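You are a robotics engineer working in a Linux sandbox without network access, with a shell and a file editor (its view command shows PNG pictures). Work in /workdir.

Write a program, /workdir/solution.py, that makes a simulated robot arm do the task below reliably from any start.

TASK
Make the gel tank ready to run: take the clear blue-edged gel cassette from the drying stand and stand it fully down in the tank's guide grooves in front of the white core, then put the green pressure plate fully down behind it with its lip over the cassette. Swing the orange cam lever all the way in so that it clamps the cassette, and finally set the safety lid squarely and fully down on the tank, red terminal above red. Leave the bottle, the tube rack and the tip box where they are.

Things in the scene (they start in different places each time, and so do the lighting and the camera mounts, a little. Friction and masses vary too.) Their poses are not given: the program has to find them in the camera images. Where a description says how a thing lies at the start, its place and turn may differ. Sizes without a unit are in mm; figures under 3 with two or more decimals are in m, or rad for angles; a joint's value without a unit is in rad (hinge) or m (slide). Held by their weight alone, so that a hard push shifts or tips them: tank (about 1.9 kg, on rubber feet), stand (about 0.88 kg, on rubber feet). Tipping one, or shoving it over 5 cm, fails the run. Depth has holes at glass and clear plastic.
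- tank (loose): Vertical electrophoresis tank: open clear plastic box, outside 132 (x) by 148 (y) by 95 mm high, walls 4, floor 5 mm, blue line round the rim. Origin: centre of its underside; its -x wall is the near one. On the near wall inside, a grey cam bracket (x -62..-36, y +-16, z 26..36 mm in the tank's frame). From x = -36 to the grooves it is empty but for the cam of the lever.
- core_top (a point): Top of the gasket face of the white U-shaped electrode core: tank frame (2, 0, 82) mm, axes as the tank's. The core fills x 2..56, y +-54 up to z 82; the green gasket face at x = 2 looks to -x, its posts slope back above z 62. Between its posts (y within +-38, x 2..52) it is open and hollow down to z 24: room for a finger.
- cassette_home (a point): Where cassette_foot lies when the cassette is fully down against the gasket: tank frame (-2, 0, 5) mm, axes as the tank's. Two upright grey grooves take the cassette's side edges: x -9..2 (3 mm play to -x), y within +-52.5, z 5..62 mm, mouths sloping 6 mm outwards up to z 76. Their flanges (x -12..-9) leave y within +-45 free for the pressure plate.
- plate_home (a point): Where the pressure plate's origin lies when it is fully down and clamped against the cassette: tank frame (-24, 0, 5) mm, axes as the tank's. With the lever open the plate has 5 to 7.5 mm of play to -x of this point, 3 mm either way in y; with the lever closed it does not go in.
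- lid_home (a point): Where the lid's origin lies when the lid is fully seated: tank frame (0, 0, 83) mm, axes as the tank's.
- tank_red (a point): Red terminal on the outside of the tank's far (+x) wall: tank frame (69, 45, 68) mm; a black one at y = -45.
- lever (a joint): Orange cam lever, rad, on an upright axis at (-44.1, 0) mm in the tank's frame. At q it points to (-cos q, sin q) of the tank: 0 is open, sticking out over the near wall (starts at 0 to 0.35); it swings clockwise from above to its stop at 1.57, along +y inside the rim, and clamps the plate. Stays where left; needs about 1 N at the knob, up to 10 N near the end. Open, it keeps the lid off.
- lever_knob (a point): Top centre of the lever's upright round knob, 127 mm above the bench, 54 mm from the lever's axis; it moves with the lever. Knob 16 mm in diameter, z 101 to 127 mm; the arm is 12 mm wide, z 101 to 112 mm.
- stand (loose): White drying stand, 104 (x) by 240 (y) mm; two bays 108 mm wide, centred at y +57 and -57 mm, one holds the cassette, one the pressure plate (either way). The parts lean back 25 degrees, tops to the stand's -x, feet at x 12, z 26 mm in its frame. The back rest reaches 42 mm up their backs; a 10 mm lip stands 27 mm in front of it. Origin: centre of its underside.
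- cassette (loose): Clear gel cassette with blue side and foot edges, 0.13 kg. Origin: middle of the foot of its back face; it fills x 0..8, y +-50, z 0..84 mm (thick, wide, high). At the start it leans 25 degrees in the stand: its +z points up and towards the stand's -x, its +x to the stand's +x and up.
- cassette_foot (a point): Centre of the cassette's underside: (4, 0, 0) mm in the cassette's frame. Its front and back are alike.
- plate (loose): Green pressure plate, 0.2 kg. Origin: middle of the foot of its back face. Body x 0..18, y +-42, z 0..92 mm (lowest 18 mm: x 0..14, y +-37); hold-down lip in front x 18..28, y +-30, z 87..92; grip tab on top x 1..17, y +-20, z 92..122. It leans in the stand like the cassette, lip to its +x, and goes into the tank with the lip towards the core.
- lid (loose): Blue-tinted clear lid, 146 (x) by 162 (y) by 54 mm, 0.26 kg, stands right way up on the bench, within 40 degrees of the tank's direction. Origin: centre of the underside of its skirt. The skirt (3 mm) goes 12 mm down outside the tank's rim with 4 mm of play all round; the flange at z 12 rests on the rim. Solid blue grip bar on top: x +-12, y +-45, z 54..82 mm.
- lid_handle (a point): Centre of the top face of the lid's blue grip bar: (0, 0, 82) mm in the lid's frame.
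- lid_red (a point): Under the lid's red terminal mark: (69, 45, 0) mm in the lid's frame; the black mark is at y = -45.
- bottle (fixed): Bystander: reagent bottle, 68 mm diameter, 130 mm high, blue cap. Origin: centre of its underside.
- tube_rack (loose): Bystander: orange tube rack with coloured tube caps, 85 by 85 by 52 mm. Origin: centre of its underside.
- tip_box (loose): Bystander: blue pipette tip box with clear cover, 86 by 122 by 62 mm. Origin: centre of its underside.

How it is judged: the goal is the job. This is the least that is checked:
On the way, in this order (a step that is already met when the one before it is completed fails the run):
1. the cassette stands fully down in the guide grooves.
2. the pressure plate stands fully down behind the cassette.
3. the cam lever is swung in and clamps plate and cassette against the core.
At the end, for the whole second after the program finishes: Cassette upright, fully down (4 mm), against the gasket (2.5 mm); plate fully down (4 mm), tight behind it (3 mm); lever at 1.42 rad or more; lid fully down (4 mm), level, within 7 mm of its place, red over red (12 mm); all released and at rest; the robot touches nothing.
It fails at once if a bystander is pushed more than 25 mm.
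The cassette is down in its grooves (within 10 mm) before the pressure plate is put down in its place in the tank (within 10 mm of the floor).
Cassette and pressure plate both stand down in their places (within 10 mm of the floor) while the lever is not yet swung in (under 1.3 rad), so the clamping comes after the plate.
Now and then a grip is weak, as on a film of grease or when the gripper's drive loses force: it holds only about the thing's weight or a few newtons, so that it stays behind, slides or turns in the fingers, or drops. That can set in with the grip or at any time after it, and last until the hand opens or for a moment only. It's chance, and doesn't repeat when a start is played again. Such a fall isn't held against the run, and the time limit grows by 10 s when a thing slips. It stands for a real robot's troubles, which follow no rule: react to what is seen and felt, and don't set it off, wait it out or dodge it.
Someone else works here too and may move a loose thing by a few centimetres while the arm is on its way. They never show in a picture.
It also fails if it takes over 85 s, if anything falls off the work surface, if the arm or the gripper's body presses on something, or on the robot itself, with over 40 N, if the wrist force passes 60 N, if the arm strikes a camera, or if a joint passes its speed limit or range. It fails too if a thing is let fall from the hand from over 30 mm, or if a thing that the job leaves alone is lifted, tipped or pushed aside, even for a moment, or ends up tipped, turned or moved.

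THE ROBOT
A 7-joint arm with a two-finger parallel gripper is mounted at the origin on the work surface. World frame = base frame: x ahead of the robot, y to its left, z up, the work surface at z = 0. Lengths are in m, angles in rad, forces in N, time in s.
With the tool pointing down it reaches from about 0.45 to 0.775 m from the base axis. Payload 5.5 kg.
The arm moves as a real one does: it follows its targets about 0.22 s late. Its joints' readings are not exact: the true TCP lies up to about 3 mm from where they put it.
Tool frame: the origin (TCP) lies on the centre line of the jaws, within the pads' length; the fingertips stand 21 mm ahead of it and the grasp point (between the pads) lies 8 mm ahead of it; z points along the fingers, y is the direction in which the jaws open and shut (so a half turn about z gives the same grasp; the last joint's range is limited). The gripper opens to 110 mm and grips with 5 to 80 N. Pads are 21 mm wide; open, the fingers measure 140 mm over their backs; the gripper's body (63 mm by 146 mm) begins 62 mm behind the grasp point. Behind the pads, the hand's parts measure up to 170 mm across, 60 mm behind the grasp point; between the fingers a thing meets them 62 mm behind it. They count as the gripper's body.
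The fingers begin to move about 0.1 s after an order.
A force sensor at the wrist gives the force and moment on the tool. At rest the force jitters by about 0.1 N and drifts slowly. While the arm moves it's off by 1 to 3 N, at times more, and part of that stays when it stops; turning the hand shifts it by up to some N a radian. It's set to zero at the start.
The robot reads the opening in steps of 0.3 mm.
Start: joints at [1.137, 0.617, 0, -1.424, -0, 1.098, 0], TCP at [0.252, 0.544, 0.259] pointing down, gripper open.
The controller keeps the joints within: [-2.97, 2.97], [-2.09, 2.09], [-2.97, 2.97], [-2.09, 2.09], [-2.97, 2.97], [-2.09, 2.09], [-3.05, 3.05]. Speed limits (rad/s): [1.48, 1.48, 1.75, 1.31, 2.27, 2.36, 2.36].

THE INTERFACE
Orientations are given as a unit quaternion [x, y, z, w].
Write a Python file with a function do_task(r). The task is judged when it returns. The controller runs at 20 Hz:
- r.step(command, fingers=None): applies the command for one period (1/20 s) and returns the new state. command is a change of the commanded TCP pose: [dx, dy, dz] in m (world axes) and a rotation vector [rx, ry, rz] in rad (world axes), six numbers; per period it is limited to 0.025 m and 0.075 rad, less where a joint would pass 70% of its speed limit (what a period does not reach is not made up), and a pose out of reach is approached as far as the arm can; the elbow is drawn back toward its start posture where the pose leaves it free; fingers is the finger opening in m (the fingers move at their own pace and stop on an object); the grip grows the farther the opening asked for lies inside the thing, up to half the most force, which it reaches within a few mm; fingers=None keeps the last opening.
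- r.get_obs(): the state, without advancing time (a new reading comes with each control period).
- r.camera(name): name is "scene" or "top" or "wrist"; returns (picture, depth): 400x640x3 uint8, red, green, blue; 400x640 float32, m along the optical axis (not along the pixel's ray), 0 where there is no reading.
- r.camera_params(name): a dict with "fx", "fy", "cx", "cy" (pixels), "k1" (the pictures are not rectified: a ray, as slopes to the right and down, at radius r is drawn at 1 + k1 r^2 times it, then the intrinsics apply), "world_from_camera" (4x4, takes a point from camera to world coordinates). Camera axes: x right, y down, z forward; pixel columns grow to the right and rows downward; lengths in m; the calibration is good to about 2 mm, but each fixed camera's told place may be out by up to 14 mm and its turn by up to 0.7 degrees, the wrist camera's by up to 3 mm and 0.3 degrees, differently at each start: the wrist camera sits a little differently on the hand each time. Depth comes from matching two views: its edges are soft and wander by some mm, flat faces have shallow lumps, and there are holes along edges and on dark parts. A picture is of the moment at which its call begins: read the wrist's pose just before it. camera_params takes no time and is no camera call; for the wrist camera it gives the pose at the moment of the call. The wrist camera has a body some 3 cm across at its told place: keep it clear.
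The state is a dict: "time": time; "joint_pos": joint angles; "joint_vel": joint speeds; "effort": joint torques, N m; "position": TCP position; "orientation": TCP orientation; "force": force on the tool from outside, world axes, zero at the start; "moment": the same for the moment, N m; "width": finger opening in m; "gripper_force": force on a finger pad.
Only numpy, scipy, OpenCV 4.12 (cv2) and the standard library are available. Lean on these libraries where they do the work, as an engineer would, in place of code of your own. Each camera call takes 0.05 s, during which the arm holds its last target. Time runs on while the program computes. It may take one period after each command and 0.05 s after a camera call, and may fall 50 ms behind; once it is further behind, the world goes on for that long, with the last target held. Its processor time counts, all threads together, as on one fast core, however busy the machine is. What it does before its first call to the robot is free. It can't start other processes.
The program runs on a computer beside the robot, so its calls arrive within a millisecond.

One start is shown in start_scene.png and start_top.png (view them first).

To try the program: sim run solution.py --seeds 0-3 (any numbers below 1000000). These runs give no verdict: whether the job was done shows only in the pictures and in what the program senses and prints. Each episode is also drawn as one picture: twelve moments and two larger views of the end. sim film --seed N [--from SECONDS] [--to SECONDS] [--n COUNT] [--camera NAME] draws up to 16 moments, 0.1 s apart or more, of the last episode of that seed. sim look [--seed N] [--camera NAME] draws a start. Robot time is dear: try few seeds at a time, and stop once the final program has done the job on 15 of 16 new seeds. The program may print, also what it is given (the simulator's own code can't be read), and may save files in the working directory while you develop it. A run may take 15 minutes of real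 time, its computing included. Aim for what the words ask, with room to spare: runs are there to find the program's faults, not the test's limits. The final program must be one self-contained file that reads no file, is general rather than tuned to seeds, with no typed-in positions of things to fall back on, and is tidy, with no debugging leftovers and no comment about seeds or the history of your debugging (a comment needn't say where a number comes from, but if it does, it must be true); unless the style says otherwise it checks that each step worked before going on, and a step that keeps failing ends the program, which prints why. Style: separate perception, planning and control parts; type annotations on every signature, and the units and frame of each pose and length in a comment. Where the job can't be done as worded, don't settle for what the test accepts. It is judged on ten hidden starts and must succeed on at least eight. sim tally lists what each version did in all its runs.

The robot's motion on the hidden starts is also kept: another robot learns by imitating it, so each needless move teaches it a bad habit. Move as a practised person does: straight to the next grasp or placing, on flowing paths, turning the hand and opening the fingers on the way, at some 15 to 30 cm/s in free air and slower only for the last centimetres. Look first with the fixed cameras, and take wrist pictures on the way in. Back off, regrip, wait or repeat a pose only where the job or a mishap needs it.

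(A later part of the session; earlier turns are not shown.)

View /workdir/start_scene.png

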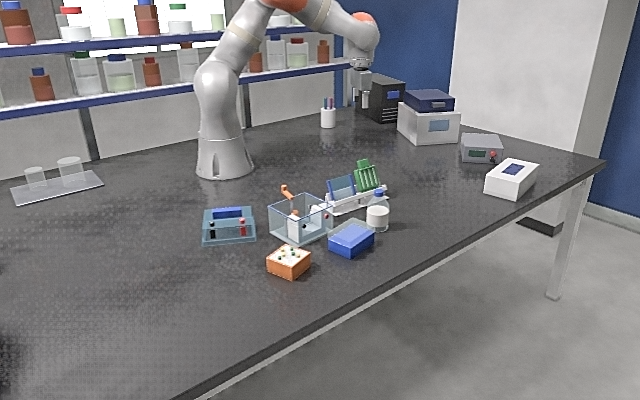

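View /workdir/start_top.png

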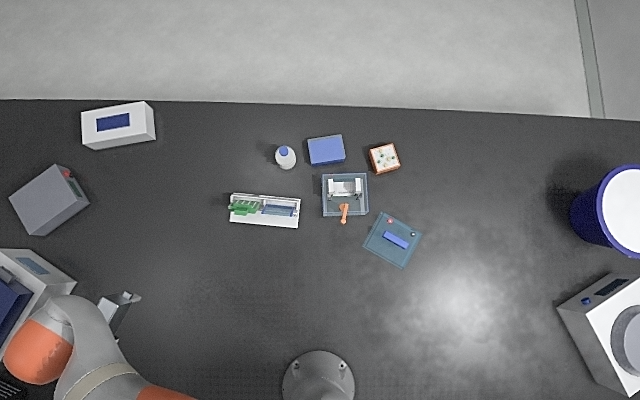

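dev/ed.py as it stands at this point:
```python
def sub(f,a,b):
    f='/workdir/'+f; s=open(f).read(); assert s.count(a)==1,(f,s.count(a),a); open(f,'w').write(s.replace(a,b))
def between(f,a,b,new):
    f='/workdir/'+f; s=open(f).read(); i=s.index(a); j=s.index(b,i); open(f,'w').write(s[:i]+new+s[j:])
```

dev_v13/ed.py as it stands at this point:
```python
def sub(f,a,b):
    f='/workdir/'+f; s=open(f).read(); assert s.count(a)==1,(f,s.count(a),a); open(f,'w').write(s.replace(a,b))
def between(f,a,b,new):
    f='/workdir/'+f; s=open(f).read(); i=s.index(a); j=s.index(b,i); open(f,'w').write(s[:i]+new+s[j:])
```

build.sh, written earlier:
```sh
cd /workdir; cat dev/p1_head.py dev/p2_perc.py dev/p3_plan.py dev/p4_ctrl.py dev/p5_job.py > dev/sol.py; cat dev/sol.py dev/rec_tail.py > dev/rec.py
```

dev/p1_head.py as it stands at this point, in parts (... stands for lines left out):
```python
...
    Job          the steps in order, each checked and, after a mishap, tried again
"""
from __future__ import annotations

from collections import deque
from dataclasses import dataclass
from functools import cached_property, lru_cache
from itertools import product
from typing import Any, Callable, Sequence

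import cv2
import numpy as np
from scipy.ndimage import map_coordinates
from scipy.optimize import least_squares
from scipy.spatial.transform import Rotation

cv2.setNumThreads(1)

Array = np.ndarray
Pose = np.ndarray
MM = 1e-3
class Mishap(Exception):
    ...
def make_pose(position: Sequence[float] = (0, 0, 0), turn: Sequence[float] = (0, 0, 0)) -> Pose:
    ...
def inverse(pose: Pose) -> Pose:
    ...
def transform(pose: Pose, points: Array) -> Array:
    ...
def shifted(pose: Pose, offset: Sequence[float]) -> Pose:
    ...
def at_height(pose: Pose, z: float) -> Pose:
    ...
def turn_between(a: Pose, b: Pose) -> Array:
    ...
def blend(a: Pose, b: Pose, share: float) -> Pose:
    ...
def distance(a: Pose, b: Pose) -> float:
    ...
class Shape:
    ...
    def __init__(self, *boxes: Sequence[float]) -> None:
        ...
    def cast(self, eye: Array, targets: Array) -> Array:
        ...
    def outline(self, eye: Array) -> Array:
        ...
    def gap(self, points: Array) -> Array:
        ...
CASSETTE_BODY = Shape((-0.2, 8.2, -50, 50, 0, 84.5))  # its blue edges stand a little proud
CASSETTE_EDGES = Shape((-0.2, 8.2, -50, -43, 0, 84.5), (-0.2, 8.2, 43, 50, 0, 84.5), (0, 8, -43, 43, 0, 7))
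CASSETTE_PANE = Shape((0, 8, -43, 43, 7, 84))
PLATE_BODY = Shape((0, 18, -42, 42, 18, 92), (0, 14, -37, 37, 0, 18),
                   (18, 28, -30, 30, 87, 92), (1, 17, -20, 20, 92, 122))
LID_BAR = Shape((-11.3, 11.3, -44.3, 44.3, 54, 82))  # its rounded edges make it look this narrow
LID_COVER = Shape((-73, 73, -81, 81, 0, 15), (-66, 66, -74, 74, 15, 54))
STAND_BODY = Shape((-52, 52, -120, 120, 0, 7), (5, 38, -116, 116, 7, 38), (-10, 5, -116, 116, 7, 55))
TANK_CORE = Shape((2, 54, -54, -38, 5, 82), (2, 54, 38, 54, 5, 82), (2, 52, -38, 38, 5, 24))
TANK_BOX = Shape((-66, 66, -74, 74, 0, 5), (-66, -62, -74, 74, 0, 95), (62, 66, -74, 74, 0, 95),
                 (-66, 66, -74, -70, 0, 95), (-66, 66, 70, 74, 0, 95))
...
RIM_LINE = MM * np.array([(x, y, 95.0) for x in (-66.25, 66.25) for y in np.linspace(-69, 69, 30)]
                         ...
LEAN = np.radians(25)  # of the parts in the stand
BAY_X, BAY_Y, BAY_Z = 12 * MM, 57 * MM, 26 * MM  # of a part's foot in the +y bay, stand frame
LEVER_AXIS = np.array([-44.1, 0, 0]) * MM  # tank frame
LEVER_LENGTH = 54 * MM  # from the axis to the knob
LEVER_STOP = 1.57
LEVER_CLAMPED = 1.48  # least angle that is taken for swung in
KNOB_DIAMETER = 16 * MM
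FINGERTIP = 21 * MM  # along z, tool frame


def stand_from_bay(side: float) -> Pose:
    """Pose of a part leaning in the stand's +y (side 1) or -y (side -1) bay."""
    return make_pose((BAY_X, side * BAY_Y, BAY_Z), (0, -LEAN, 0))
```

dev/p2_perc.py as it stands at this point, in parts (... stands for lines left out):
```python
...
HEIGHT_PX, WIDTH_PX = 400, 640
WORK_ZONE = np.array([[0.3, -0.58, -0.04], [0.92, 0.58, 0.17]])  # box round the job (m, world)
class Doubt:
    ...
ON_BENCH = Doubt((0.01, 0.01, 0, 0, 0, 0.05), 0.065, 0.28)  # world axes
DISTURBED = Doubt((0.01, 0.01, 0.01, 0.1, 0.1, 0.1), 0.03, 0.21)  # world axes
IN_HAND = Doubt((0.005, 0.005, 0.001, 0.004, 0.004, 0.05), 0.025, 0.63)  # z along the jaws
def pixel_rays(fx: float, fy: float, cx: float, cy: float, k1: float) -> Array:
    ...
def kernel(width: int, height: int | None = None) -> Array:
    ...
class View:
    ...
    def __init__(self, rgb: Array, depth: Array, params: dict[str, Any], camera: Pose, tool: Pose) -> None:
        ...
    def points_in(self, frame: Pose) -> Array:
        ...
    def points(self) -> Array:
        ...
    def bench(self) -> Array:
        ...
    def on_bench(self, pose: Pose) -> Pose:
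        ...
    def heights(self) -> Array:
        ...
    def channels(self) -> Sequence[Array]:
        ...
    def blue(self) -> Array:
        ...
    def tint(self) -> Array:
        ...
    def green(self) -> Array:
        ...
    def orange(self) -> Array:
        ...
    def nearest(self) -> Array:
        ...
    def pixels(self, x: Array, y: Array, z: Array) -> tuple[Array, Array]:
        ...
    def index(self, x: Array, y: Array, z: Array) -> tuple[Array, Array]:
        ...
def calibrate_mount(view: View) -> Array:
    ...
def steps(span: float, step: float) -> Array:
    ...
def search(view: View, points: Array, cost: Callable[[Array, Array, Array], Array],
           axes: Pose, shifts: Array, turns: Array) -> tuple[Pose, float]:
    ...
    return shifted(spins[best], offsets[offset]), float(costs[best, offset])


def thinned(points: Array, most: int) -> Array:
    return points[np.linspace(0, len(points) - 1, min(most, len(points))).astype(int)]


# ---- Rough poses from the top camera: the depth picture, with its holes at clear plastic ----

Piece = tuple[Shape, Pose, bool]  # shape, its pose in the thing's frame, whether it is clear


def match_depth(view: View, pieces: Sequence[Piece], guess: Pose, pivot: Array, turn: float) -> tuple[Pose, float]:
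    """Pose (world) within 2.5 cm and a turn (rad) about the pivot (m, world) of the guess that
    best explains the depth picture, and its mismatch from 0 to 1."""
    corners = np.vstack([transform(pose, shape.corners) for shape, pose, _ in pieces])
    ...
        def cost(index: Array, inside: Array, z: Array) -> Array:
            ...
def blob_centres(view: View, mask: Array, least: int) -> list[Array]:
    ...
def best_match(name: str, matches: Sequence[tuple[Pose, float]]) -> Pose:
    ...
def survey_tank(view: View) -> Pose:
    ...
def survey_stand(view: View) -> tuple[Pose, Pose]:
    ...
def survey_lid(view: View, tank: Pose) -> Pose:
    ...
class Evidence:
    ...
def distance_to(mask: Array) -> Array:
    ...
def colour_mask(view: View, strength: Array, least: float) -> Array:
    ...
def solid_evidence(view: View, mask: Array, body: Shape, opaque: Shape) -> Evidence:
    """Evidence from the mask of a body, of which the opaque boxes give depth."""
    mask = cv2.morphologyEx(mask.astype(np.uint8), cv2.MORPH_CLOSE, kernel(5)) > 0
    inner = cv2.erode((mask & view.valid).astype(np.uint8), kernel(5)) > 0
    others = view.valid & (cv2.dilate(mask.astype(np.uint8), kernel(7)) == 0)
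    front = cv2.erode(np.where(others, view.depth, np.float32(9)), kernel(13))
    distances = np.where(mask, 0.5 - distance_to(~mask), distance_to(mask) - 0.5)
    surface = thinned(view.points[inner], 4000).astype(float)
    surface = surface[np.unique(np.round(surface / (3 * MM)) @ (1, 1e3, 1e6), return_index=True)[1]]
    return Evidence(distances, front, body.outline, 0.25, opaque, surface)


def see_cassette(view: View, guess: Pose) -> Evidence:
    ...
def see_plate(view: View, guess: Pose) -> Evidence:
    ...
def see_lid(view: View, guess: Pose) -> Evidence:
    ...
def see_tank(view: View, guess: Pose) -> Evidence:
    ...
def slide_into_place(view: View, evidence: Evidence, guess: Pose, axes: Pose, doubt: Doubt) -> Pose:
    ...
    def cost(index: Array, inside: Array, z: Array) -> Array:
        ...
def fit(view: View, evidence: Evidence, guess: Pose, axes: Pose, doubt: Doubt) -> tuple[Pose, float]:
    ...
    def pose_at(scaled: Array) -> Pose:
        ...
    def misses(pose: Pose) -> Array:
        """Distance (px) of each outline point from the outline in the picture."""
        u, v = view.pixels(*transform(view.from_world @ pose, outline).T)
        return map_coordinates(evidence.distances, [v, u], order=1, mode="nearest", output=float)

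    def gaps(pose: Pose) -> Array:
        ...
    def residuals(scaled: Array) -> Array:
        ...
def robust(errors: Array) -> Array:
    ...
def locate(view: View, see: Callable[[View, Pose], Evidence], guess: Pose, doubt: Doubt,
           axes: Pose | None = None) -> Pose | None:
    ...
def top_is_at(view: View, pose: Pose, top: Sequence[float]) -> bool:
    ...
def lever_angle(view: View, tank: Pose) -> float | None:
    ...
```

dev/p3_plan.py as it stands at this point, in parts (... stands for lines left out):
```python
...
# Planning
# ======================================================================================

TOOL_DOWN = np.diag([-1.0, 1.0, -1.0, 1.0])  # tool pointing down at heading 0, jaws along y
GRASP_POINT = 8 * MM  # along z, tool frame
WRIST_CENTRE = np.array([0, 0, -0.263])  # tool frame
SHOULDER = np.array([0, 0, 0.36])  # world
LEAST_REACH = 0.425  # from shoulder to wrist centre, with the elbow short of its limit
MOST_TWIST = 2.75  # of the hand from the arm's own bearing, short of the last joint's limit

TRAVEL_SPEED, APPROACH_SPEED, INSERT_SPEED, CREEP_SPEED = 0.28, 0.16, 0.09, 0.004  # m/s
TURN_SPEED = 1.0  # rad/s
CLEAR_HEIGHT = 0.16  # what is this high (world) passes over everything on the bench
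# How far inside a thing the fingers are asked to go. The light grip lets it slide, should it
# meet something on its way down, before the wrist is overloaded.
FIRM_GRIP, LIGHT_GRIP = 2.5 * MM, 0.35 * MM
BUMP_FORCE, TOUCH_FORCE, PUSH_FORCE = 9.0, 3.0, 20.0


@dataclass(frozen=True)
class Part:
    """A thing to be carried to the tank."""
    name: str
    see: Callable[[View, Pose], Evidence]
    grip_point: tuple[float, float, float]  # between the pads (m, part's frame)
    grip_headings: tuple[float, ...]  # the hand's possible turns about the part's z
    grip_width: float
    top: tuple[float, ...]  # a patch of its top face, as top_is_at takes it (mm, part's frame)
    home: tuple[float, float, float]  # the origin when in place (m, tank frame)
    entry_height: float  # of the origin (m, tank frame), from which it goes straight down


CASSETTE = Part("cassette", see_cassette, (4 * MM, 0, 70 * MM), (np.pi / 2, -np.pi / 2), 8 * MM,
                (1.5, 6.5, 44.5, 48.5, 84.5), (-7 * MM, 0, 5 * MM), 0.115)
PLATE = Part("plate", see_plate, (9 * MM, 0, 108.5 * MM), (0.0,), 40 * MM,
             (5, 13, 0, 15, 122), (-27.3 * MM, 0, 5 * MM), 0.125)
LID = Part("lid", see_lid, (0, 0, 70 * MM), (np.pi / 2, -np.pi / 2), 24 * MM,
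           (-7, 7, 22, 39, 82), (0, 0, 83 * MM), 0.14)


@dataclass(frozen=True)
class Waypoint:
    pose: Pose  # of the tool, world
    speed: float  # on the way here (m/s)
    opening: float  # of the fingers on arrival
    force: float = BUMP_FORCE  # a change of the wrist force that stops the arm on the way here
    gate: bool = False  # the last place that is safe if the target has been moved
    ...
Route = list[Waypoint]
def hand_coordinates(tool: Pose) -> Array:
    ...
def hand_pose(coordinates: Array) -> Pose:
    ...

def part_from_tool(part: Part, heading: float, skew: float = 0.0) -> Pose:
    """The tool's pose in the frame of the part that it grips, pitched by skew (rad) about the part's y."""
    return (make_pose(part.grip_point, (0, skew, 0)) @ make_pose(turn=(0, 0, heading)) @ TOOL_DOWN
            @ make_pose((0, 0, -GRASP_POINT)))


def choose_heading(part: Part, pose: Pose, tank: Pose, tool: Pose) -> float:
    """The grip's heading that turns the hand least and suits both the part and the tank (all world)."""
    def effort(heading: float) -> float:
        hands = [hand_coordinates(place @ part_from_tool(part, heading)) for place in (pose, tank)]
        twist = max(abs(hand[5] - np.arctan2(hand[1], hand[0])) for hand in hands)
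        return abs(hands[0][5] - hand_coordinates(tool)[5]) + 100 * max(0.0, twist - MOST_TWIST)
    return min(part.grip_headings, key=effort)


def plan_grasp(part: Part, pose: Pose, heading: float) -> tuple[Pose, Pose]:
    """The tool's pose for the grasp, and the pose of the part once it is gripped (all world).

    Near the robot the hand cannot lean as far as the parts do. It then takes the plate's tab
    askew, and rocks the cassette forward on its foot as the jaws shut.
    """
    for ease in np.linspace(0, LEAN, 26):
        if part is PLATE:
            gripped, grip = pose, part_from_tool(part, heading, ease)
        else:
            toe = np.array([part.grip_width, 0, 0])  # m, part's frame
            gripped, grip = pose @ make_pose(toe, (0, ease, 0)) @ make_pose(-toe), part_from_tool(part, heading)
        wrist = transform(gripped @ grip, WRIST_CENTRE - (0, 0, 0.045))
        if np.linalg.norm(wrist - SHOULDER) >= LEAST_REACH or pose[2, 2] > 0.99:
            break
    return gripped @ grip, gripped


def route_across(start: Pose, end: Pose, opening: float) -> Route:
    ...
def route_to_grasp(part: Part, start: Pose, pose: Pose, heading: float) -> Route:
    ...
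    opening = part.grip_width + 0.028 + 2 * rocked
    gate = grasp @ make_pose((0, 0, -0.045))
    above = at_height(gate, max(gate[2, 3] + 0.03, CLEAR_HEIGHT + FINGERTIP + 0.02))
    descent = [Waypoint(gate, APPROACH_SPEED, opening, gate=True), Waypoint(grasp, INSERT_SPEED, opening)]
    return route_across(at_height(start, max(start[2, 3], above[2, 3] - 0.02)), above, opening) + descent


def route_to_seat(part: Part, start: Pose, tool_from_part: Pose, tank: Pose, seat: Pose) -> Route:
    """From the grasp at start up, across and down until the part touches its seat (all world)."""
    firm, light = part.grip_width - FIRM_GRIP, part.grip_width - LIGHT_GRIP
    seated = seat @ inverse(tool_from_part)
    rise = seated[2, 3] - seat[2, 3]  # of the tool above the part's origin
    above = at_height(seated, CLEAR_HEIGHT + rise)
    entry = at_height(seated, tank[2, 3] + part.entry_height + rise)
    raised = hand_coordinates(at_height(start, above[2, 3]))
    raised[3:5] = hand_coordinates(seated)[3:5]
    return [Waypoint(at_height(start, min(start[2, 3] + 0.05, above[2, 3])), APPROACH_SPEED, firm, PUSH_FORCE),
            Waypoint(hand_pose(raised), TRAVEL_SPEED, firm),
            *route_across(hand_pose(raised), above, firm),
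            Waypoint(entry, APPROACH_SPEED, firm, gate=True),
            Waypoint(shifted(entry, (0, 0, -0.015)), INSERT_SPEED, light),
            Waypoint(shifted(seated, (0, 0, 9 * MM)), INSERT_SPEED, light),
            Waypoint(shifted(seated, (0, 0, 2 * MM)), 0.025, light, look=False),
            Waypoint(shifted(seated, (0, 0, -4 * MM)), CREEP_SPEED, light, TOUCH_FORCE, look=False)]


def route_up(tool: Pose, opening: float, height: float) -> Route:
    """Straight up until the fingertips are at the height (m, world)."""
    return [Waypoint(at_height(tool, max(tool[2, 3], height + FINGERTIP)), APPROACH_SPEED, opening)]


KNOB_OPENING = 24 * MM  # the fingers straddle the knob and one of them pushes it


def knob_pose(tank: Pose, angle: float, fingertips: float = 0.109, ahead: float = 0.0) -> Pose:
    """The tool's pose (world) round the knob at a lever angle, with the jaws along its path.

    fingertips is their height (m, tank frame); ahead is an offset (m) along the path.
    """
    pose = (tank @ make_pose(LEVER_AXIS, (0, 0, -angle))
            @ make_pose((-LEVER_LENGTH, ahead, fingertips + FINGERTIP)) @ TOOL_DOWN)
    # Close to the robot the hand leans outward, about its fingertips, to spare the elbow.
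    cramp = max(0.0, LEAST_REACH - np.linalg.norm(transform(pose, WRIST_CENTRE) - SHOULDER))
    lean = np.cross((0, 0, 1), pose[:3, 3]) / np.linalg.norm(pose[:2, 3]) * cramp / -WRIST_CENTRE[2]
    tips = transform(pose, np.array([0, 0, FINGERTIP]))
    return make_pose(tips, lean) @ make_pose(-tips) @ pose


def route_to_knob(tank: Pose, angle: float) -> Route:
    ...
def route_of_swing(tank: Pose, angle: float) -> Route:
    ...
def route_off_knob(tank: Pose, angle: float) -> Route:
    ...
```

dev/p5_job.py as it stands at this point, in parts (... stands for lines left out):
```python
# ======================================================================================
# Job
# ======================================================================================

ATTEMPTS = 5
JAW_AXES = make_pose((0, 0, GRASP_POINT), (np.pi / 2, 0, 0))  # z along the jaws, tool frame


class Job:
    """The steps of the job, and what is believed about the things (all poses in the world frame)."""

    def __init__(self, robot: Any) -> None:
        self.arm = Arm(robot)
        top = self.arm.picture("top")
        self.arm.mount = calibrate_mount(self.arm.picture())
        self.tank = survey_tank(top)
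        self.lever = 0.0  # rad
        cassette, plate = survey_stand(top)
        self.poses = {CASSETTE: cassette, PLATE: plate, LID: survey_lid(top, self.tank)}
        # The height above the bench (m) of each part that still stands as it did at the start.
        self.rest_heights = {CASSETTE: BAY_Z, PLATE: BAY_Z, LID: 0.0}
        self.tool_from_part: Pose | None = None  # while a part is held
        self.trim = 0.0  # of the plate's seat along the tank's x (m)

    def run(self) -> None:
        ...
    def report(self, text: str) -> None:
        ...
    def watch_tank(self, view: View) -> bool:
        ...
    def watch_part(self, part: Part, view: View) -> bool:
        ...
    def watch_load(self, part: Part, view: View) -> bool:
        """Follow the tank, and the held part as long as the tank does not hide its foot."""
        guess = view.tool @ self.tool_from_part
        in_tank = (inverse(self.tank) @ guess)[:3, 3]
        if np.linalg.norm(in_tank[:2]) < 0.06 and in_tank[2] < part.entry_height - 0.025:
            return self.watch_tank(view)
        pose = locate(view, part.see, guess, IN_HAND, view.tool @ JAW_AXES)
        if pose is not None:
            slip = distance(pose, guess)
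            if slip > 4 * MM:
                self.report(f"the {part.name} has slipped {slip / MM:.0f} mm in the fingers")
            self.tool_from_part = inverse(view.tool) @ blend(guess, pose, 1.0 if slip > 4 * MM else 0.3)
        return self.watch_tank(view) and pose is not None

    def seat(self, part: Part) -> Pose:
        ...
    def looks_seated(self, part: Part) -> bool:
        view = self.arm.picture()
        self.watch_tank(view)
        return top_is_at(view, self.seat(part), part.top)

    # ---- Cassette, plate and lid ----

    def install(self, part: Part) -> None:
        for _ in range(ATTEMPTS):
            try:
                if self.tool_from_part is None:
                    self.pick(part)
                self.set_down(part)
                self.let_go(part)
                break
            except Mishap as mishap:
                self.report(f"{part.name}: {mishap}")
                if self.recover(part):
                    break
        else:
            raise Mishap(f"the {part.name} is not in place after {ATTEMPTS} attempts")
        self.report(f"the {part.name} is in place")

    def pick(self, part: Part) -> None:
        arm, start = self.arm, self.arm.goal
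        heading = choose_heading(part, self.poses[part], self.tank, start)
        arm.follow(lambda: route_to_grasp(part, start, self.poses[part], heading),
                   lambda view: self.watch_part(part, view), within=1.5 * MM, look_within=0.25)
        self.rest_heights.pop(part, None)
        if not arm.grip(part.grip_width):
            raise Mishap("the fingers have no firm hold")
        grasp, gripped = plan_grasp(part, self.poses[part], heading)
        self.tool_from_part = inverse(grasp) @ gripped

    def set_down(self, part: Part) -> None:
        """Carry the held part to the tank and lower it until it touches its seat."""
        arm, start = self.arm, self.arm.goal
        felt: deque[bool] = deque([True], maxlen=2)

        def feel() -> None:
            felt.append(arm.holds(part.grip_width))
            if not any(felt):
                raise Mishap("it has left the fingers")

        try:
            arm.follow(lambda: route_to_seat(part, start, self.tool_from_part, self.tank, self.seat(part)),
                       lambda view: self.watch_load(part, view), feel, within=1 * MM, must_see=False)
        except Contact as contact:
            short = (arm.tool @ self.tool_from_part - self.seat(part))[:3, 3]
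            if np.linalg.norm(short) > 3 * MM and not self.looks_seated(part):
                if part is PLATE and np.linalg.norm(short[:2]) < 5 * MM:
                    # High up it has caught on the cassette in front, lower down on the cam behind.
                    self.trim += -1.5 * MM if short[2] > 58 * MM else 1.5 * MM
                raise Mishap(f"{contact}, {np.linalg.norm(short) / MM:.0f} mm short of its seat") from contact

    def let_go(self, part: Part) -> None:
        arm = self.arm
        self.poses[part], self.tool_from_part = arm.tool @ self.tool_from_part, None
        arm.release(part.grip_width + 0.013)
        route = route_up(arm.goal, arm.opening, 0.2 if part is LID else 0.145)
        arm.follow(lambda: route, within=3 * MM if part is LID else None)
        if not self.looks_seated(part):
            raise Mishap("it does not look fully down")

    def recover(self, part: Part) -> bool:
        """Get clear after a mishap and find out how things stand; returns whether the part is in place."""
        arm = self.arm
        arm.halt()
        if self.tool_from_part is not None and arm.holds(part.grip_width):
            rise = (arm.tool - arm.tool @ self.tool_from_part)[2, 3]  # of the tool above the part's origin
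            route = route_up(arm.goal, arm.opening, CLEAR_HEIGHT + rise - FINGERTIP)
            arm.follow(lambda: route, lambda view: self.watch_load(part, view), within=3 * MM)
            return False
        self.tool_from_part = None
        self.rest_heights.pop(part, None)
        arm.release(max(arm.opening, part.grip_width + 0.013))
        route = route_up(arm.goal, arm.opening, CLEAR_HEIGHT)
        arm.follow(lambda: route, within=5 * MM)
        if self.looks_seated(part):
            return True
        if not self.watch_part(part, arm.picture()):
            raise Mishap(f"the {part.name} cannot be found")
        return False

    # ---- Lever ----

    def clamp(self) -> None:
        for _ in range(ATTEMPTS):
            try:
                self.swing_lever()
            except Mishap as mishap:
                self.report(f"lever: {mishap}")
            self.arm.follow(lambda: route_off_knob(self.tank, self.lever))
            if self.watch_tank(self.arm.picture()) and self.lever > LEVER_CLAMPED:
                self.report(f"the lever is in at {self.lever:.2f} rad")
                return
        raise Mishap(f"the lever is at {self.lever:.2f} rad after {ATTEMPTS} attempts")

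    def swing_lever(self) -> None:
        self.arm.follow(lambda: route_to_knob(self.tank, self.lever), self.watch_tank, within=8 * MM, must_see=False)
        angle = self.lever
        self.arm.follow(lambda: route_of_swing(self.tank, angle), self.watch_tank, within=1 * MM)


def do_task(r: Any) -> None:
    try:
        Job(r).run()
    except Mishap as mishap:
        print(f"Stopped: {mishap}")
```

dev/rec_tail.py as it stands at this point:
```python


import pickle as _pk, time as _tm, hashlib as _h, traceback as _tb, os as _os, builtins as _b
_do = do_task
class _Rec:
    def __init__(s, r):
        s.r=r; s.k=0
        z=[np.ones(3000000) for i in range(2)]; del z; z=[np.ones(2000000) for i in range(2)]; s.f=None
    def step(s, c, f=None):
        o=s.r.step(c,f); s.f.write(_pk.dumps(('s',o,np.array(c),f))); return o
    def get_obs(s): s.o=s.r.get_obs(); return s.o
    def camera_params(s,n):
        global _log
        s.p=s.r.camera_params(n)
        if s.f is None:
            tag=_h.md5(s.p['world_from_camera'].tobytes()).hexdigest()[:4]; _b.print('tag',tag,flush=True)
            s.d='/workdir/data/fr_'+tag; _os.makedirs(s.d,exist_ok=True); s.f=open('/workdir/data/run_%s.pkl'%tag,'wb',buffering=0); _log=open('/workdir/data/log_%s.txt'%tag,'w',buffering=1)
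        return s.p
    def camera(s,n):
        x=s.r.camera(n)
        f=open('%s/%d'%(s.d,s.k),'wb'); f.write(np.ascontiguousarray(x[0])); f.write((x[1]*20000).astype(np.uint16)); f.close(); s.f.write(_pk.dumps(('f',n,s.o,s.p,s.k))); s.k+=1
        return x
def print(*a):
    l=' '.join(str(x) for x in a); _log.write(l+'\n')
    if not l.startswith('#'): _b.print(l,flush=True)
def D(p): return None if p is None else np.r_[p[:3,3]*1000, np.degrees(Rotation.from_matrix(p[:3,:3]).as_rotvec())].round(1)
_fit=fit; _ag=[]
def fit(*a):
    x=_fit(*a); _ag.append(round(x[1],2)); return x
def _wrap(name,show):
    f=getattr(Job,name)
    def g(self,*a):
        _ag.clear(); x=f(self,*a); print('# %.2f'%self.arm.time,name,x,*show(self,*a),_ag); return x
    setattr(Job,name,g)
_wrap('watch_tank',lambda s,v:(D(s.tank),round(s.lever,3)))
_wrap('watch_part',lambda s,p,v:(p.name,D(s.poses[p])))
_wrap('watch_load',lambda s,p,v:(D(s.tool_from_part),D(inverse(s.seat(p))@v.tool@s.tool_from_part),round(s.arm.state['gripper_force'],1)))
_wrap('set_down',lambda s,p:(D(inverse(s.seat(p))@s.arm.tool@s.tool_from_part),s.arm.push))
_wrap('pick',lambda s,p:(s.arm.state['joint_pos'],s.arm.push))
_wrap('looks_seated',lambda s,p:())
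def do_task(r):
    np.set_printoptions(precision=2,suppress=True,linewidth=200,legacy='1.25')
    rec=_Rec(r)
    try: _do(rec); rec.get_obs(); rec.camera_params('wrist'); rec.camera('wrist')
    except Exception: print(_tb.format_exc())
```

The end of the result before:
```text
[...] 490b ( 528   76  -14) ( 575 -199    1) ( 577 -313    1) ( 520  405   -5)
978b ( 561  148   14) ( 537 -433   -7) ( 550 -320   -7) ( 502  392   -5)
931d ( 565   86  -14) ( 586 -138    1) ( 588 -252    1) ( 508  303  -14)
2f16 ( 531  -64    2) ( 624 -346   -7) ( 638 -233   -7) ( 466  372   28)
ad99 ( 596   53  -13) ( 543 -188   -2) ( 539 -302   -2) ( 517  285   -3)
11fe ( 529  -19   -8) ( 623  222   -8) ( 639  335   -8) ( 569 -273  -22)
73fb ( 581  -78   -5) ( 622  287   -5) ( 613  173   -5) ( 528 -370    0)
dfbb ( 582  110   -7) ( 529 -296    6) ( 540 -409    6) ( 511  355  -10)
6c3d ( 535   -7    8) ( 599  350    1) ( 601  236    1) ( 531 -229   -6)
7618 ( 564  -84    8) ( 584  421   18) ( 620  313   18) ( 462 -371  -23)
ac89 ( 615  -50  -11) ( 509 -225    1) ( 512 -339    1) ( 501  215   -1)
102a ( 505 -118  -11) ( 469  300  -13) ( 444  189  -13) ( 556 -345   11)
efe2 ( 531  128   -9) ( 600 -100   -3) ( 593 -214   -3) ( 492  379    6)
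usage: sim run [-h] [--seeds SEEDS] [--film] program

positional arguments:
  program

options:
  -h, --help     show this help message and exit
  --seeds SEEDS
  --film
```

```bash
cd /workdir/dev && cat > e1.py <<'E'
from ed import *
# ---------- models
sub('dev/p1_head.py','''def stand_from_bay(''','''def hand_shape(opening: float) -> Shape:
    """Fingers, body, camera and wrist, with some room round them (tool frame), at an opening (m)."""
    inner = opening / 2 / MM
    return Shape((-12, 12, inner, inner + 17, -52, 21), (-12, 12, -inner - 17, -inner, -52, 21),
                 (-37, 37, -88, 88, -130, -50), (-90, -37, -5, 47, -140, -90), (-65, 65, -65, 65, -300, -130))


def stand_from_bay(''')
sub('dev/p1_head.py','from itertools import product','from itertools import permutations, product')
sub('dev/p1_head.py','from scipy.ndimage import map_coordinates','from scipy import ndimage')
sub('dev/p2_perc.py','return map_coordinates(','return ndimage.map_coordinates(')
sub('dev/p2_perc.py','''    surface = thinned(view.points[inner], 4000).astype(float)
    surface = surface[np.unique(np.round(surface / (3 * MM)) @ (1, 1e3, 1e6), return_index=True)[1]]
    return Evidence(distances, front, body.outline, 0.25, opaque, surface)''','''    return Evidence(distances, front, body.outline, 0.25, opaque, spaced(thinned(view.points[inner], 4000), 3 * MM))''')
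sub('dev/p2_perc.py','''

# ---- Rough poses from the top''','''

def spaced(points: Array, spacing: float) -> Array:
    """One of the points (m) from each cube of the spacing (m)."""
    points = points.astype(float)
    return points[np.unique(np.round(points / spacing) @ (1, 1e3, 1e6), return_index=True)[1]]


# ---- Rough poses from the top''')
open('/workdir/dev/p2_perc.py','a').write('''
# ---- After a fall: a part in any pose, and the room round it ----

def scene_points(view: View, mask: Array, spacing: float) -> Array:
    """Depth points (m, world) of the mask, a spacing (m) apart, that stand off the bench and are not the hand's."""
    beyond_hand = view.points_in(view.tool)[..., 2] > FINGERTIP + 0.01
    solid = cv2.erode((mask & view.valid).astype(np.uint8), kernel(3)) > 0
    return spaced(view.points[solid & beyond_hand & (view.heights > 4 * MM) & (view.depth < 0.7)], spacing)


def clusters(points: Array) -> list[Array]:
    """Groups of points (m) that hang together, as far as they are large enough to be a part."""
    if len(points) == 0:
        return []
    cells = tuple(((points - points.min(0)) / 0.008).astype(int).T)
    filled = np.zeros(np.max(cells, axis=1) + 1, bool)
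    filled[cells] = True
    labels = ndimage.label(filled, np.ones((3, 3, 3)))[0][cells]
    return [points[labels == label] for label in np.flatnonzero(np.bincount(labels) >= 40)]


def ways_to_lie(shape: Shape, points: Array, eye: Array) -> list[Pose]:
    """Poses (world) in which the shape's bounding box takes in that of the points seen from eye (m, world)."""
    centre = points.mean(0)
    axes = np.linalg.svd(points - centre, full_matrices=False)[2]
    normal = axes[2] * np.sign(axes[2] @ (eye - centre))
    angle = np.radians(cv2.minAreaRect(((points - centre) @ axes[:2].T / MM).astype(np.float32))[2])
    side = np.cos(angle) * axes[0] + np.sin(angle) * axes[1]
    box = make_pose(centre)
    box[:3, :3] = np.c_[side, np.cross(normal, side), normal]
    low, high = np.percentile(transform(inverse(box), points), (1, 99), axis=0)
    poses = []
    for turn in Rotation.create_group("O").as_rotvec():
        corners = transform(make_pose(turn=turn), shape.corners)
        if np.all(np.ptp(corners, axis=0) > high - low - 0.012):
            offset = np.r_[(low + high - corners.min(0) - corners.max(0))[:2] / 2, high[2] - corners[:, 2].max()]
            poses.append(box @ make_pose(offset, turn))
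    return poses


def settle(shape: Shape, points: Array, guess: Pose) -> tuple[Pose, float]:
    """The pose (world) near the guess that lays the shape on the points (m, world), and the share it takes in."""
    pivot = make_pose(points.mean(0))

    def pose_at(change: Array) -> Pose:
        return pivot @ make_pose(change[:3] * 0.01, change[3:] * 0.2) @ inverse(pivot) @ guess

    def gaps(change: Array) -> Array:
        return shape.gap(transform(inverse(pose_at(change)), points))

    change = least_squares(lambda change: np.r_[robust(gaps(change) / (3 * MM)), change], np.zeros(6),
                           method="lm", ftol=1e-2, x_scale=1.0).x
    return pose_at(change), float(np.mean(np.abs(gaps(change)) < 2 * MM))


def find(view: View, see: Callable[[View, Pose], Evidence], mask: Array, last: Pose) -> Pose | None:
    """Pose (world) of a part of the mask's colour, however it lies, or None.

    Of poses that look alike, it gives the one turned least from the last (world).
    """
    shape, best, best_score = see(view, last).shape, None, 1.3
    groups = sorted(clusters(scene_points(view, mask, 3 * MM)),
                    key=lambda points: np.linalg.norm(points.mean(0)[:2] - last[:2, 3]))
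    for points in groups[:3]:
        ways = [settle(shape, thinned(points, 100), guess) for guess in ways_to_lie(shape, points, view.camera[:3, 3])]
        ways = [(pose, share - 0.02 * np.linalg.norm(turn_between(last, pose))) for pose, share in ways]
        for guess, share in sorted(ways, key=lambda way: -way[1])[:4]:
            pose, agreement = fit(view, see(view, guess), guess, make_pose(points.mean(0)), DISTURBED)
            if share + agreement > best_score:
                best, best_score = pose, share + agreement
    return best


def is_bare(view: View, centre: Array, radius: float) -> bool:
    """Whether the picture shows bare bench within the radius (m) of the centre (m, world)."""
    offsets = np.array([(x, y, 0) for x, y in product(steps(radius, 0.015), repeat=2) if np.hypot(x, y) <= radius])
    index, inside = view.index(*transform(view.from_world, centre + offsets).T)
    return bool(np.mean(inside & (np.abs(view.heights.ravel()[index]) < 0.012)) > 0.97)

''')
sub('dev/p1_head.py','from itertools import permutations, product','from itertools import product')
# ---------- planning
sub('dev/p3_plan.py','''LEAST_REACH = 0.425  # from shoulder to wrist centre, with the elbow short of its limit''','''LEAST_REACH, MOST_REACH = 0.425, 0.8  # from shoulder to wrist centre, with the elbow short of its limits''')
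sub('dev/p3_plan.py','''    grip_point: tuple[float, float, float]  # between''','''    colour: Callable[[View], Array]  # mask of pixels that may be the part's
    grip_point: tuple[float, float, float]  # between''')
sub('dev/p3_plan.py','''    grip_width: float
''','''    grip_width: float
    side_width: float | None  # along its y at the grip point, if it can be gripped there to stand it up
''')
between('dev/p3_plan.py','CASSETTE = Part(','@dataclass(frozen=True)\nclass Waypoint','''CASSETTE = Part("cassette", see_cassette, lambda view: view.blue > 4,
                grip_point=(4 * MM, 0, 70 * MM), grip_headings=(np.pi / 2, -np.pi / 2), grip_width=8 * MM,
                side_width=100 * MM, top=(1.5, 6.5, 44.5, 48.5, 84.5), home=(-7 * MM, 0, 5 * MM), entry_height=0.115)
PLATE = Part("plate", see_plate, lambda view: colour_mask(view, view.green, 6),
             grip_point=(9 * MM, 0, 108.5 * MM), grip_headings=(0.0,), grip_width=40 * MM,
             side_width=40 * MM, top=(5, 13, 0, 15, 122), home=(-27.3 * MM, 0, 5 * MM), entry_height=0.125)
LID = Part("lid", see_lid, lambda view: view.blue > 4,
           grip_point=(0, 0, 70 * MM), grip_headings=(np.pi / 2, -np.pi / 2), grip_width=24 * MM,
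           side_width=None, top=(-7, 7, 22, 39, 82), home=(0, 0, 83 * MM), entry_height=0.14)


@dataclass
class Hold:
    """How a part is held."""
    tool_from_part: Pose
    width: float  # between the pads
    rest: Pose | None = None  # where on the bench (world) it is to be put, if not in the tank


''')
between('dev/p3_plan.py','def choose_heading(','def plan_grasp(','''def twist(tool: Pose) -> float:
    """How far (rad) the hand (world) is turned from the arm's own bearing."""
    wrist = transform(tool, WRIST_CENTRE)
    return abs(hand_coordinates(tool)[5] - np.arctan2(wrist[1], wrist[0]))


def reach(tool: Pose) -> float:
    """Distance (m) from the shoulder to the wrist centre for a pose of the tool (world)."""
    return float(np.linalg.norm(transform(tool, WRIST_CENTRE) - SHOULDER))


def choose_heading(part: Part, pose: Pose, tank: Pose, tool: Pose) -> float:
    """The grip's heading that turns the hand least and suits both the part and the tank (all world)."""
    def effort(heading: float) -> float:
        at_part, at_tank = (place @ part_from_tool(part, heading) for place in (pose, tank))
        overtwist = max(0.0, twist(at_part) - MOST_TWIST, twist(at_tank) - MOST_TWIST)
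        return abs(hand_coordinates(at_part)[5] - hand_coordinates(tool)[5]) + 100 * overtwist
    return min(part.grip_headings, key=effort)


''')
sub('dev/p3_plan.py','''        wrist = transform(gripped @ grip, WRIST_CENTRE - (0, 0, 0.045))
        if np.linalg.norm(wrist - SHOULDER) >= LEAST_REACH or pose[2, 2] > 0.99:''','''        if reach(gripped @ grip @ make_pose((0, 0, -0.045))) >= LEAST_REACH or pose[2, 2] > 0.99:''')
sub('dev/p3_plan.py','''LEAST_REACH - np.linalg.norm(transform(pose, WRIST_CENTRE) - SHOULDER))''','''LEAST_REACH - reach(pose))''')
between('dev/p3_plan.py','def route_to_seat(','    rise = seated','''def route_to_seat(start: Pose, hold: Hold, seat: Pose, entry_gap: float) -> Route:
    """From the grasp at start up, across and down until the held part touches its seat (both world).

    It goes straight down from the entry gap (m) above the seat.
    """
    firm, light = hold.width - FIRM_GRIP, hold.width - LIGHT_GRIP
    seated = seat @ inverse(hold.tool_from_part)
''')
sub('dev/p3_plan.py','''at_height(seated, tank[2, 3] + part.entry_height + rise)''','''shifted(seated, (0, 0, entry_gap))''')
sub('dev/p3_plan.py','''KNOB_OPENING = 24''','''# ---- The lever ----

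KNOB_OPENING = 24''')
open('/workdir/dev/p3_plan.py','a').write('''
# ---- A fallen part: gripped by its sides with the hand aslant, and stood up on bare bench ----

MOST_TILT = np.radians(45)  # of the hand as it grips
MOST_SKEW = np.radians(66)  # of the hand on a part that it is to stand up
REST_RADIUS = 0.55  # from the base axis, where a part is stood up


def is_at_hand(part: Part, pose: Pose) -> bool:
    """Whether the part (world) stands so that it can be picked in the usual way."""
    return pose[2, 2] > np.cos(MOST_TILT) and any(
        twist(pose @ part_from_tool(part, heading)) < MOST_TWIST for heading in part.grip_headings)


def side_opening(part: Part) -> float:
    return min(part.side_width + 0.014, WIDEST_OPENING)


def plan_side_grip(part: Part, pose: Pose, obstacles: Array) -> Pose:
    """The tool's pose (part's frame) on the sides of the part (world), as nearly along it as the
    arm and the obstacles (points; m, world) allow."""
    hand, half_thickness = hand_shape(side_opening(part)), part.grip_point[0]
    options = []
    for heading, skew in product((0, np.pi), steps(np.radians(110), np.radians(5))):
        grip = part_from_tool(part, heading, skew)
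        # The fingertips must stop short of the face that the part lies on.
        tip_corner = (FINGERTIP - GRASP_POINT) * abs(np.sin(skew)) + PAD_WIDTH / 2 * abs(np.cos(skew))
        grip = shifted(grip, (np.sign(skew) * (tip_corner - half_thickness + 1.2 * MM), 0, 3 * MM))
        tool = pose @ grip
        if -tool[2, 2] > np.cos(MOST_TILT) and twist(tool) < MOST_TWIST and LEAST_REACH < reach(tool) < MOST_REACH:
            far_below = transform(inverse(tool), tool[:3, 3] - (0, 0, 100))
            in_the_way = np.sum(hand.cast(far_below, transform(inverse(tool), obstacles)) < 1)
            if in_the_way < 4:
                options.append((abs(skew) + 0.2 * in_the_way + 0.01 * twist(tool), grip))
    if not options:
        raise Mishap("there is no room to grip it where it lies")
    return min(options, key=lambda option: option[0])[1]


def plan_rest(part: Part, grip: Pose, near: Pose, bare: Callable[[Array, float], bool]) -> Pose:
    """Where (world) to put a part held at the grip (tool's pose, part's frame): as near (world) as
    there is bare bench, and so that the hand leans across the arm's direction.

    A grip too askew to stand it up lays it down there, to be gripped anew with room to lean.
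    """
    face = -np.sign(grip[0, 2])  # the hand is on the side of the part's +x (1) or -x (-1)
    lying = make_pose((0, 0, 2 * part.grip_point[0] * (face < 0)), (0, -face * np.pi / 2, 0))
    posture = np.eye(4) if -grip[2, 2] > np.cos(MOST_SKEW) else lying
    places = [make_pose(turn=(0, 0, bearing)) @ make_pose((REST_RADIUS, 0, 0), (0, 0, side * np.pi / 2))
              for bearing, side in product(steps(1.3, 0.1), (1, -1))]
    for place in sorted(places, key=lambda place: distance(place, near)):
        wrist_side = np.sign(transform(posture @ grip, WRIST_CENTRE)[0])
        if bare(place[:3, 3], 0.11) and bare(transform(place, np.array([0.15 * wrist_side, 0, 0])), 0.11):
            return place @ posture
    raise Mishap("there is no bare bench to stand it up on")


def route_to_side_grip(start: Pose, grasp: Pose, opening: float) -> Route:
    """From start across and slowly straight down to the grasp (both world)."""
    return [*route_across(start, at_height(grasp, CLEAR_HEIGHT + 0.04), opening),
            Waypoint(shifted(grasp, (0, 0, 0.05)), INSERT_SPEED, opening, gate=True),
            Waypoint(shifted(grasp, (0, 0, 4 * MM)), 0.035, opening),
            Waypoint(grasp, CREEP_SPEED, opening, TOUCH_FORCE, look=False)]


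def overview_pose(part: Pose, tool: Pose, height: float) -> Pose:
    """The tool (world) pointing down from the height (m, world) over the part (world), its heading kept."""
    spot = part[:2, 3] * max(1.0, 0.5 / np.linalg.norm(part[:2, 3]))
    return hand_pose(np.r_[spot, height, 0, 0, hand_coordinates(tool)[5]])

''')
sub('dev/p1_head.py','''FINGERTIP = 21 * MM  # along z, tool frame''','''FINGERTIP = 21 * MM  # along z, tool frame
PAD_WIDTH = 21 * MM
WIDEST_OPENING = 110 * MM''')
sub('dev/p4_ctrl.py','0.009])\n\n\n\n','0.009])\n\n\n')
# ---------- job
s=open('/workdir/dev/p5_job.py').read()
s=s.replace('top = self.arm.picture("top")','self.overview = top = self.arm.picture("top")')
s=s.replace('self.tool_from_part: Pose | None = None  # while a part is held','self.hold: Hold | None = None')
open('/workdir/dev/p5_job.py','w').write(s)
sub('dev/p5_job.py','''guess = view.tool @ self.tool_from_part''','''guess = view.tool @ self.hold.tool_from_part''')
sub('dev/p5_job.py','''            self.tool_from_part = inverse(view.tool) @ blend''','''            self.hold.tool_from_part = inverse(view.tool) @ blend''')
sub('dev/p5_job.py','''        return self.watch_tank(view) and pose is not None''','''        return (self.hold.rest is not None or self.watch_tank(view)) and pose is not None''')
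between('dev/p5_job.py','    def install(','    # ---- Lever','''    def install(self, part: Part) -> None:
        for attempt in range(ATTEMPTS):
            try:
                if attempt == 0 or not self.recover(part):
                    if self.hold is None:
                        self.pick(part)
                    self.insert(part)
                self.report(f"the {part.name} is in place")
                return
            except Mishap as mishap:
                self.arm.halt()
                self.report(f"{part.name}: {mishap}")
        raise Mishap(f"the {part.name} is not in place after {ATTEMPTS} attempts")

    def pick(self, part: Part) -> None:
        arm, start = self.arm, self.arm.goal
        heading = choose_heading(part, self.poses[part], self.tank, start)
        arm.follow(lambda: route_to_grasp(part, start, self.poses[part], heading),
                   lambda view: self.watch_part(part, view), within=1.5 * MM, look_within=0.25)
        self.rest_heights.pop(part, None)
        if not arm.grip(part.grip_width):
            raise Mishap("the fingers have no firm hold")
        grasp, gripped = plan_grasp(part, self.poses[part], heading)
        self.hold = Hold(inverse(grasp) @ gripped, part.grip_width)

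    def carry(self, part: Part, seat: Callable[[], Pose], entry_gap: float) -> None:
        """Carry the held part to a seat (world) and down through the entry gap (m); raises Contact on touching."""
        arm, start, hold = self.arm, self.arm.goal, self.hold
        felt: deque[bool] = deque([True], maxlen=2)

        def feel() -> None:
            felt.append(arm.holds(hold.width))
            if not any(felt):
                raise Mishap("it has left the fingers")

        arm.follow(lambda: route_to_seat(start, hold, seat(), entry_gap),
                   lambda view: self.watch_load(part, view), feel, within=1 * MM, must_see=False)

    def insert(self, part: Part) -> None:
        """Set the held part on its seat in the tank, let go and check it."""
        try:
            self.carry(part, lambda: self.seat(part), part.entry_height - part.home[2])
        except Contact as contact:
            short = (self.arm.tool @ self.hold.tool_from_part - self.seat(part))[:3, 3]
            if np.linalg.norm(short) > 3 * MM and not self.looks_seated(part):
                if part is PLATE and np.linalg.norm(short[:2]) < 5 * MM:
                    # High up it has caught on the cassette in front, lower down on the cam behind.
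                    self.trim += -1.5 * MM if short[2] > 58 * MM else 1.5 * MM
                raise Mishap(f"{contact}, {np.linalg.norm(short) / MM:.0f} mm short of its seat") from contact
        self.let_go(part, 0.2 if part is LID else 0.145, within=3 * MM if part is LID else None)
        if not self.looks_seated(part):
            raise Mishap("it does not look fully down")

    def let_go(self, part: Part, height: float, within: float | None) -> None:
        """Open the fingers and lift their tips to the height (m, world); within is as for Arm.follow."""
        arm, hold = self.arm, self.hold
        self.poses[part], self.hold = arm.tool @ hold.tool_from_part, None
        arm.release(min(hold.width + 0.013, WIDEST_OPENING))
        route = route_up(arm.goal, arm.opening, height)
        arm.follow(lambda: route, within=within)

    # ---- After a mishap ----

    def recover(self, part: Part) -> bool:
        """Get clear, and see to it that the part is held or can be picked; returns True if it is in place instead."""
        arm = self.arm
        if self.hold is not None and arm.holds(self.hold.width):
            rise = (arm.tool - arm.tool @ self.hold.tool_from_part)[2, 3]  # of the tool above the part's origin
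            route = route_up(arm.goal, arm.opening, CLEAR_HEIGHT + rise - FINGERTIP)
            arm.follow(lambda: route, lambda view: self.watch_load(part, view), within=3 * MM)
            if self.hold.rest is None:
                return False
            self.put_aside(part)
        else:
            self.hold = None
            self.rest_heights.pop(part, None)
            arm.release(min(arm.state["width"] + 0.013, WIDEST_OPENING))
            route = route_up(arm.goal, arm.opening, CLEAR_HEIGHT)
            arm.follow(lambda: route, within=5 * MM)
            if self.looks_seated(part):
                return True
        for _ in range(3):
            view = self.seek(part)
            if is_at_hand(part, self.poses[part]):
                return False
            if part.side_width is None:
                break
            self.pick_by_sides(part, view)
            self.put_aside(part)
        raise Mishap("it lies so that it cannot be picked")

    def seek(self, part: Part) -> View:
        """Find the part where it last stood or else below the hand; returns the picture that shows it."""
        arm = self.arm
        view = arm.picture()
        if self.watch_part(part, view) and is_at_hand(part, self.poses[part]):
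            return view
        last = shifted(self.poses[part], arm.tool[:3, 3] - self.poses[part][:3, 3])
        for height in (0.25, 0.34):
            route = [Waypoint(overview_pose(arm.tool, height), TRAVEL_SPEED, WIDEST_OPENING)]
            arm.follow(lambda: route, within=3 * MM)
            view = arm.picture()
            self.watch_tank(view)
            pose = find(view, part.see, part.colour(view), last)
            if pose is not None:
                self.poses[part] = pose
                return view
        raise Mishap("it is nowhere to be seen")

    def pick_by_sides(self, part: Part, view: View) -> None:
        """Grip a fallen part, which the picture shows, so that it can be stood up."""
        arm, start, pose = self.arm, self.arm.goal, self.poses[part]
        self.report(f"the {part.name} has fallen over and is being stood up")
        own = cv2.dilate(part.colour(view).astype(np.uint8), kernel(9)) > 0
        obstacles = np.vstack([scene_points(view, ~own, 6 * MM), transform(self.tank, TANK_BOX.edge_points),
                               transform(self.poses[LID], LID_COVER.edge_points)])
        grip = plan_side_grip(part, pose, obstacles)
        rest = plan_rest(part, grip, pose, lambda centre, radius: is_bare(self.overview, centre, radius))
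        try:
            arm.follow(lambda: route_to_side_grip(start, self.poses[part] @ grip, side_opening(part)),
                       lambda view: self.watch_part(part, view), within=0.5 * MM, must_see=False)
        except Contact:
            if distance(arm.tool, self.poses[part] @ grip) > 3 * MM:
                raise
        if not arm.grip(part.side_width):
            raise Mishap("the fingers have no firm hold")
        self.hold = Hold(inverse(arm.tool) @ self.poses[part], part.side_width, rest)

    def put_aside(self, part: Part) -> None:
        rest = self.hold.rest
        try:
            self.carry(part, lambda: rest, 0.04)
        except Contact:
            if distance(self.arm.tool @ self.hold.tool_from_part, rest) > 0.012:
                raise
        self.let_go(part, CLEAR_HEIGHT + 0.02, within=5 * MM)

''')
between('dev/p3_plan.py','def overview_pose(','    return hand_pose(np.r_[spot','''def overview_pose(tool: Pose, height: float) -> Pose:
    """The tool (world) pointing down from the height (m, world), within easy reach and turned as it is."""
    spot = tool[:2, 3] * max(1.0, 0.5 / np.linalg.norm(tool[:2, 3]))
''')
s=open('/workdir/dev/rec_tail.py').read()
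s=s.replace("s.tool_from_part","s.hold.tool_from_part").replace("""_wrap('set_down',lambda s,p:(D(inverse(s.seat(p))@s.arm.tool@s.hold.tool_from_part),s.arm.push))""","""_wrap('let_go',lambda s,p,h:(D(inverse(s.seat(p))@s.poses[p]),D(s.poses[p])))
_wrap('seek',lambda s,p:(D(s.poses[p]),))
_wrap('pick_by_sides',lambda s,p,v:(D(s.hold.tool_from_part),D(s.hold.rest),s.arm.state['joint_pos']))""").replace("def g(self,*a):","def g(self,*a,**k):").replace("x=f(self,*a);","x=f(self,*a,**k);").replace("name,x,*show","name,x if not isinstance(x,View) else '',*show")
open('/workdir/dev/rec_tail.py','w').write(s)
E
python3 e1.py && cat > drop_tail.py <<'E'

# deliberate drops, to test the recovery
_rng=None; _todo={}; _job=None; _open=[0,0]
_carry=Job.carry
def _c(self,part,seat,gap):
    global _job,_rng
    if _rng is None: _rng=np.random.default_rng(int(self.tank[0,3]*1e5)+SALT); _todo.update({n:_rng.uniform(*SHARE) for n in WHICH})
    if part.name in _todo and self.hold.rest is None:
        d=np.linalg.norm((self.arm.tool-seat())[:2,3]); _job=(self,seat,d*_todo.pop(part.name))
    return _carry(self,part,seat,gap)
Job.carry=_c
_step=_Rec.step
def _s(s,c,f=None):
    global _job
    if _job and np.linalg.norm((_job[0].arm.tool-_job[1]())[:2,3])<_job[2]+0.012:
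        _open[:]=[5,_job[0].arm.state['width']+0.002]; print('DROP',_job[0].arm.time,round(_job[2],3)); _job=None
    if _open[0]>0: _open[0]-=1; f=_open[1]
    return _step(s,c,f)
_Rec.step=_s
_inst=Job.install
def _i(self,p):
    try: _inst(self,p)
    except Mishap as m:
        print('GAVE UP',m)
        if self.hold is not None: raise
Job.install=_i
Job.clamp=(lambda s:None) if 'lid' not in WHICH else Job.clamp
E
cat > mkdrop.sh <<'E'
cd /workdir; sh dev/build.sh; (cat dev/rec.py; echo "WHICH=$1; SHARE=$2; SALT=${3:-0}"; cat dev/drop_tail.py) > dev/drop.py
E
sed -i 's/^ATTEMPTS = 5/ATTEMPTS = 5/' p5_job.py; sh mkdrop.sh "['cassette','plate']" "(0.5,0.8)"; cd /workdir; sim run dev/drop.py --seeds 1,9
```

```text
seed 1: ran (33.02 s, 0.62 s of it while the program computed)
  peaks (forces smoothed over 0.04 s; joint_speed as a share of its limit): {'wrist_N': 58.59, 'joint_speed': 0.54}
  printed:
    tag 978b
    DROP 7.1833 0.465
      7.4 s: cassette: it has left the fingers
      9.6 s: the cassette has fallen over and is being stood up
     13.3 s: cassette: the hand met 18 N
     13.5 s: cassette: the hand met 18 N
     13.7 s: cassette: the hand met 21 N
     13.9 s: cassette: the hand met 25 N
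    GAVE UP the cassette is not in place after 5 attempts
     14.0 s: plate: the hand met 25 N
     17.2 s: plate: it is nowhere to be seen
     19.3 s: plate: it is nowhere to be seen
     21.3 s: plate: it is nowhere to be seen
     23.4 s: plate: it is nowhere to be seen
    GAVE UP the plate is not in place after 5 attempts
     29.3 s: lid: the hand met 25 N, 25 mm short of its seat
     29.4 s: lid: the hand met 28 N
     29.6 s: lid: the hand met 18 N
     29.7 s: lid: the hand met 10 N
     31.7 s: lid: the hand met 36 N, 22 mm short of its seat
    GAVE UP the lid is not in place after 5 attempts
    Stopped: the lid is not in place after 5 attempts
seed 9: ran (47.73 s, 2.17 s of it while the program computed)
  peaks (forces smoothed over 0.04 s; joint_speed as a share of its limit): {'wrist_N': 47.76, 'joint_speed': 0.61}; upsets: ['tank was moved 22 mm at 34.6 s']
  printed:
    tag 7618
    DROP 4.6833 0.309
      5.0 s: cassette: it has left the fingers
      6.0 s: the cassette has fallen over and is being stood up
      6.5 s: cassette: there is no room to grip it where it lies
      6.8 s: the cassette has fallen over and is being stood up
      7.4 s: cassette: there is no room to grip it where it lies
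      7.7 s: the cassette has fallen over and is being stood up
      8.2 s: cassette: there is no room to grip it where it lies
      8.5 s: the cassette has fallen over and is being stood up
      8.9 s: cassette: there is no room to grip it where it lies
    GAVE UP the cassette is not in place after 5 attempts
    DROP 13.4417 0.262
     13.7 s: plate: it has left the fingers
     14.9 s: the plate has fallen over and is being stood up
     38.2 s: the plate is in place
     43.8 s: lid: the hand met 25 N, 22 mm short of its seat
     44.0 s: lid: the hand met 24 N
     44.1 s: lid: the hand met 16 N
     46.1 s: lid: the hand met 10 N, 21 mm short of its seat
     46.4 s: lid: the hand met 18 N
    GAVE UP the lid is not in place after 5 attempts
seed 1 drawn, picture: /workdir/pics/film_39_1.png
seed 9 drawn, picture: /workdir/pics/film_39_9.png
2 run
```

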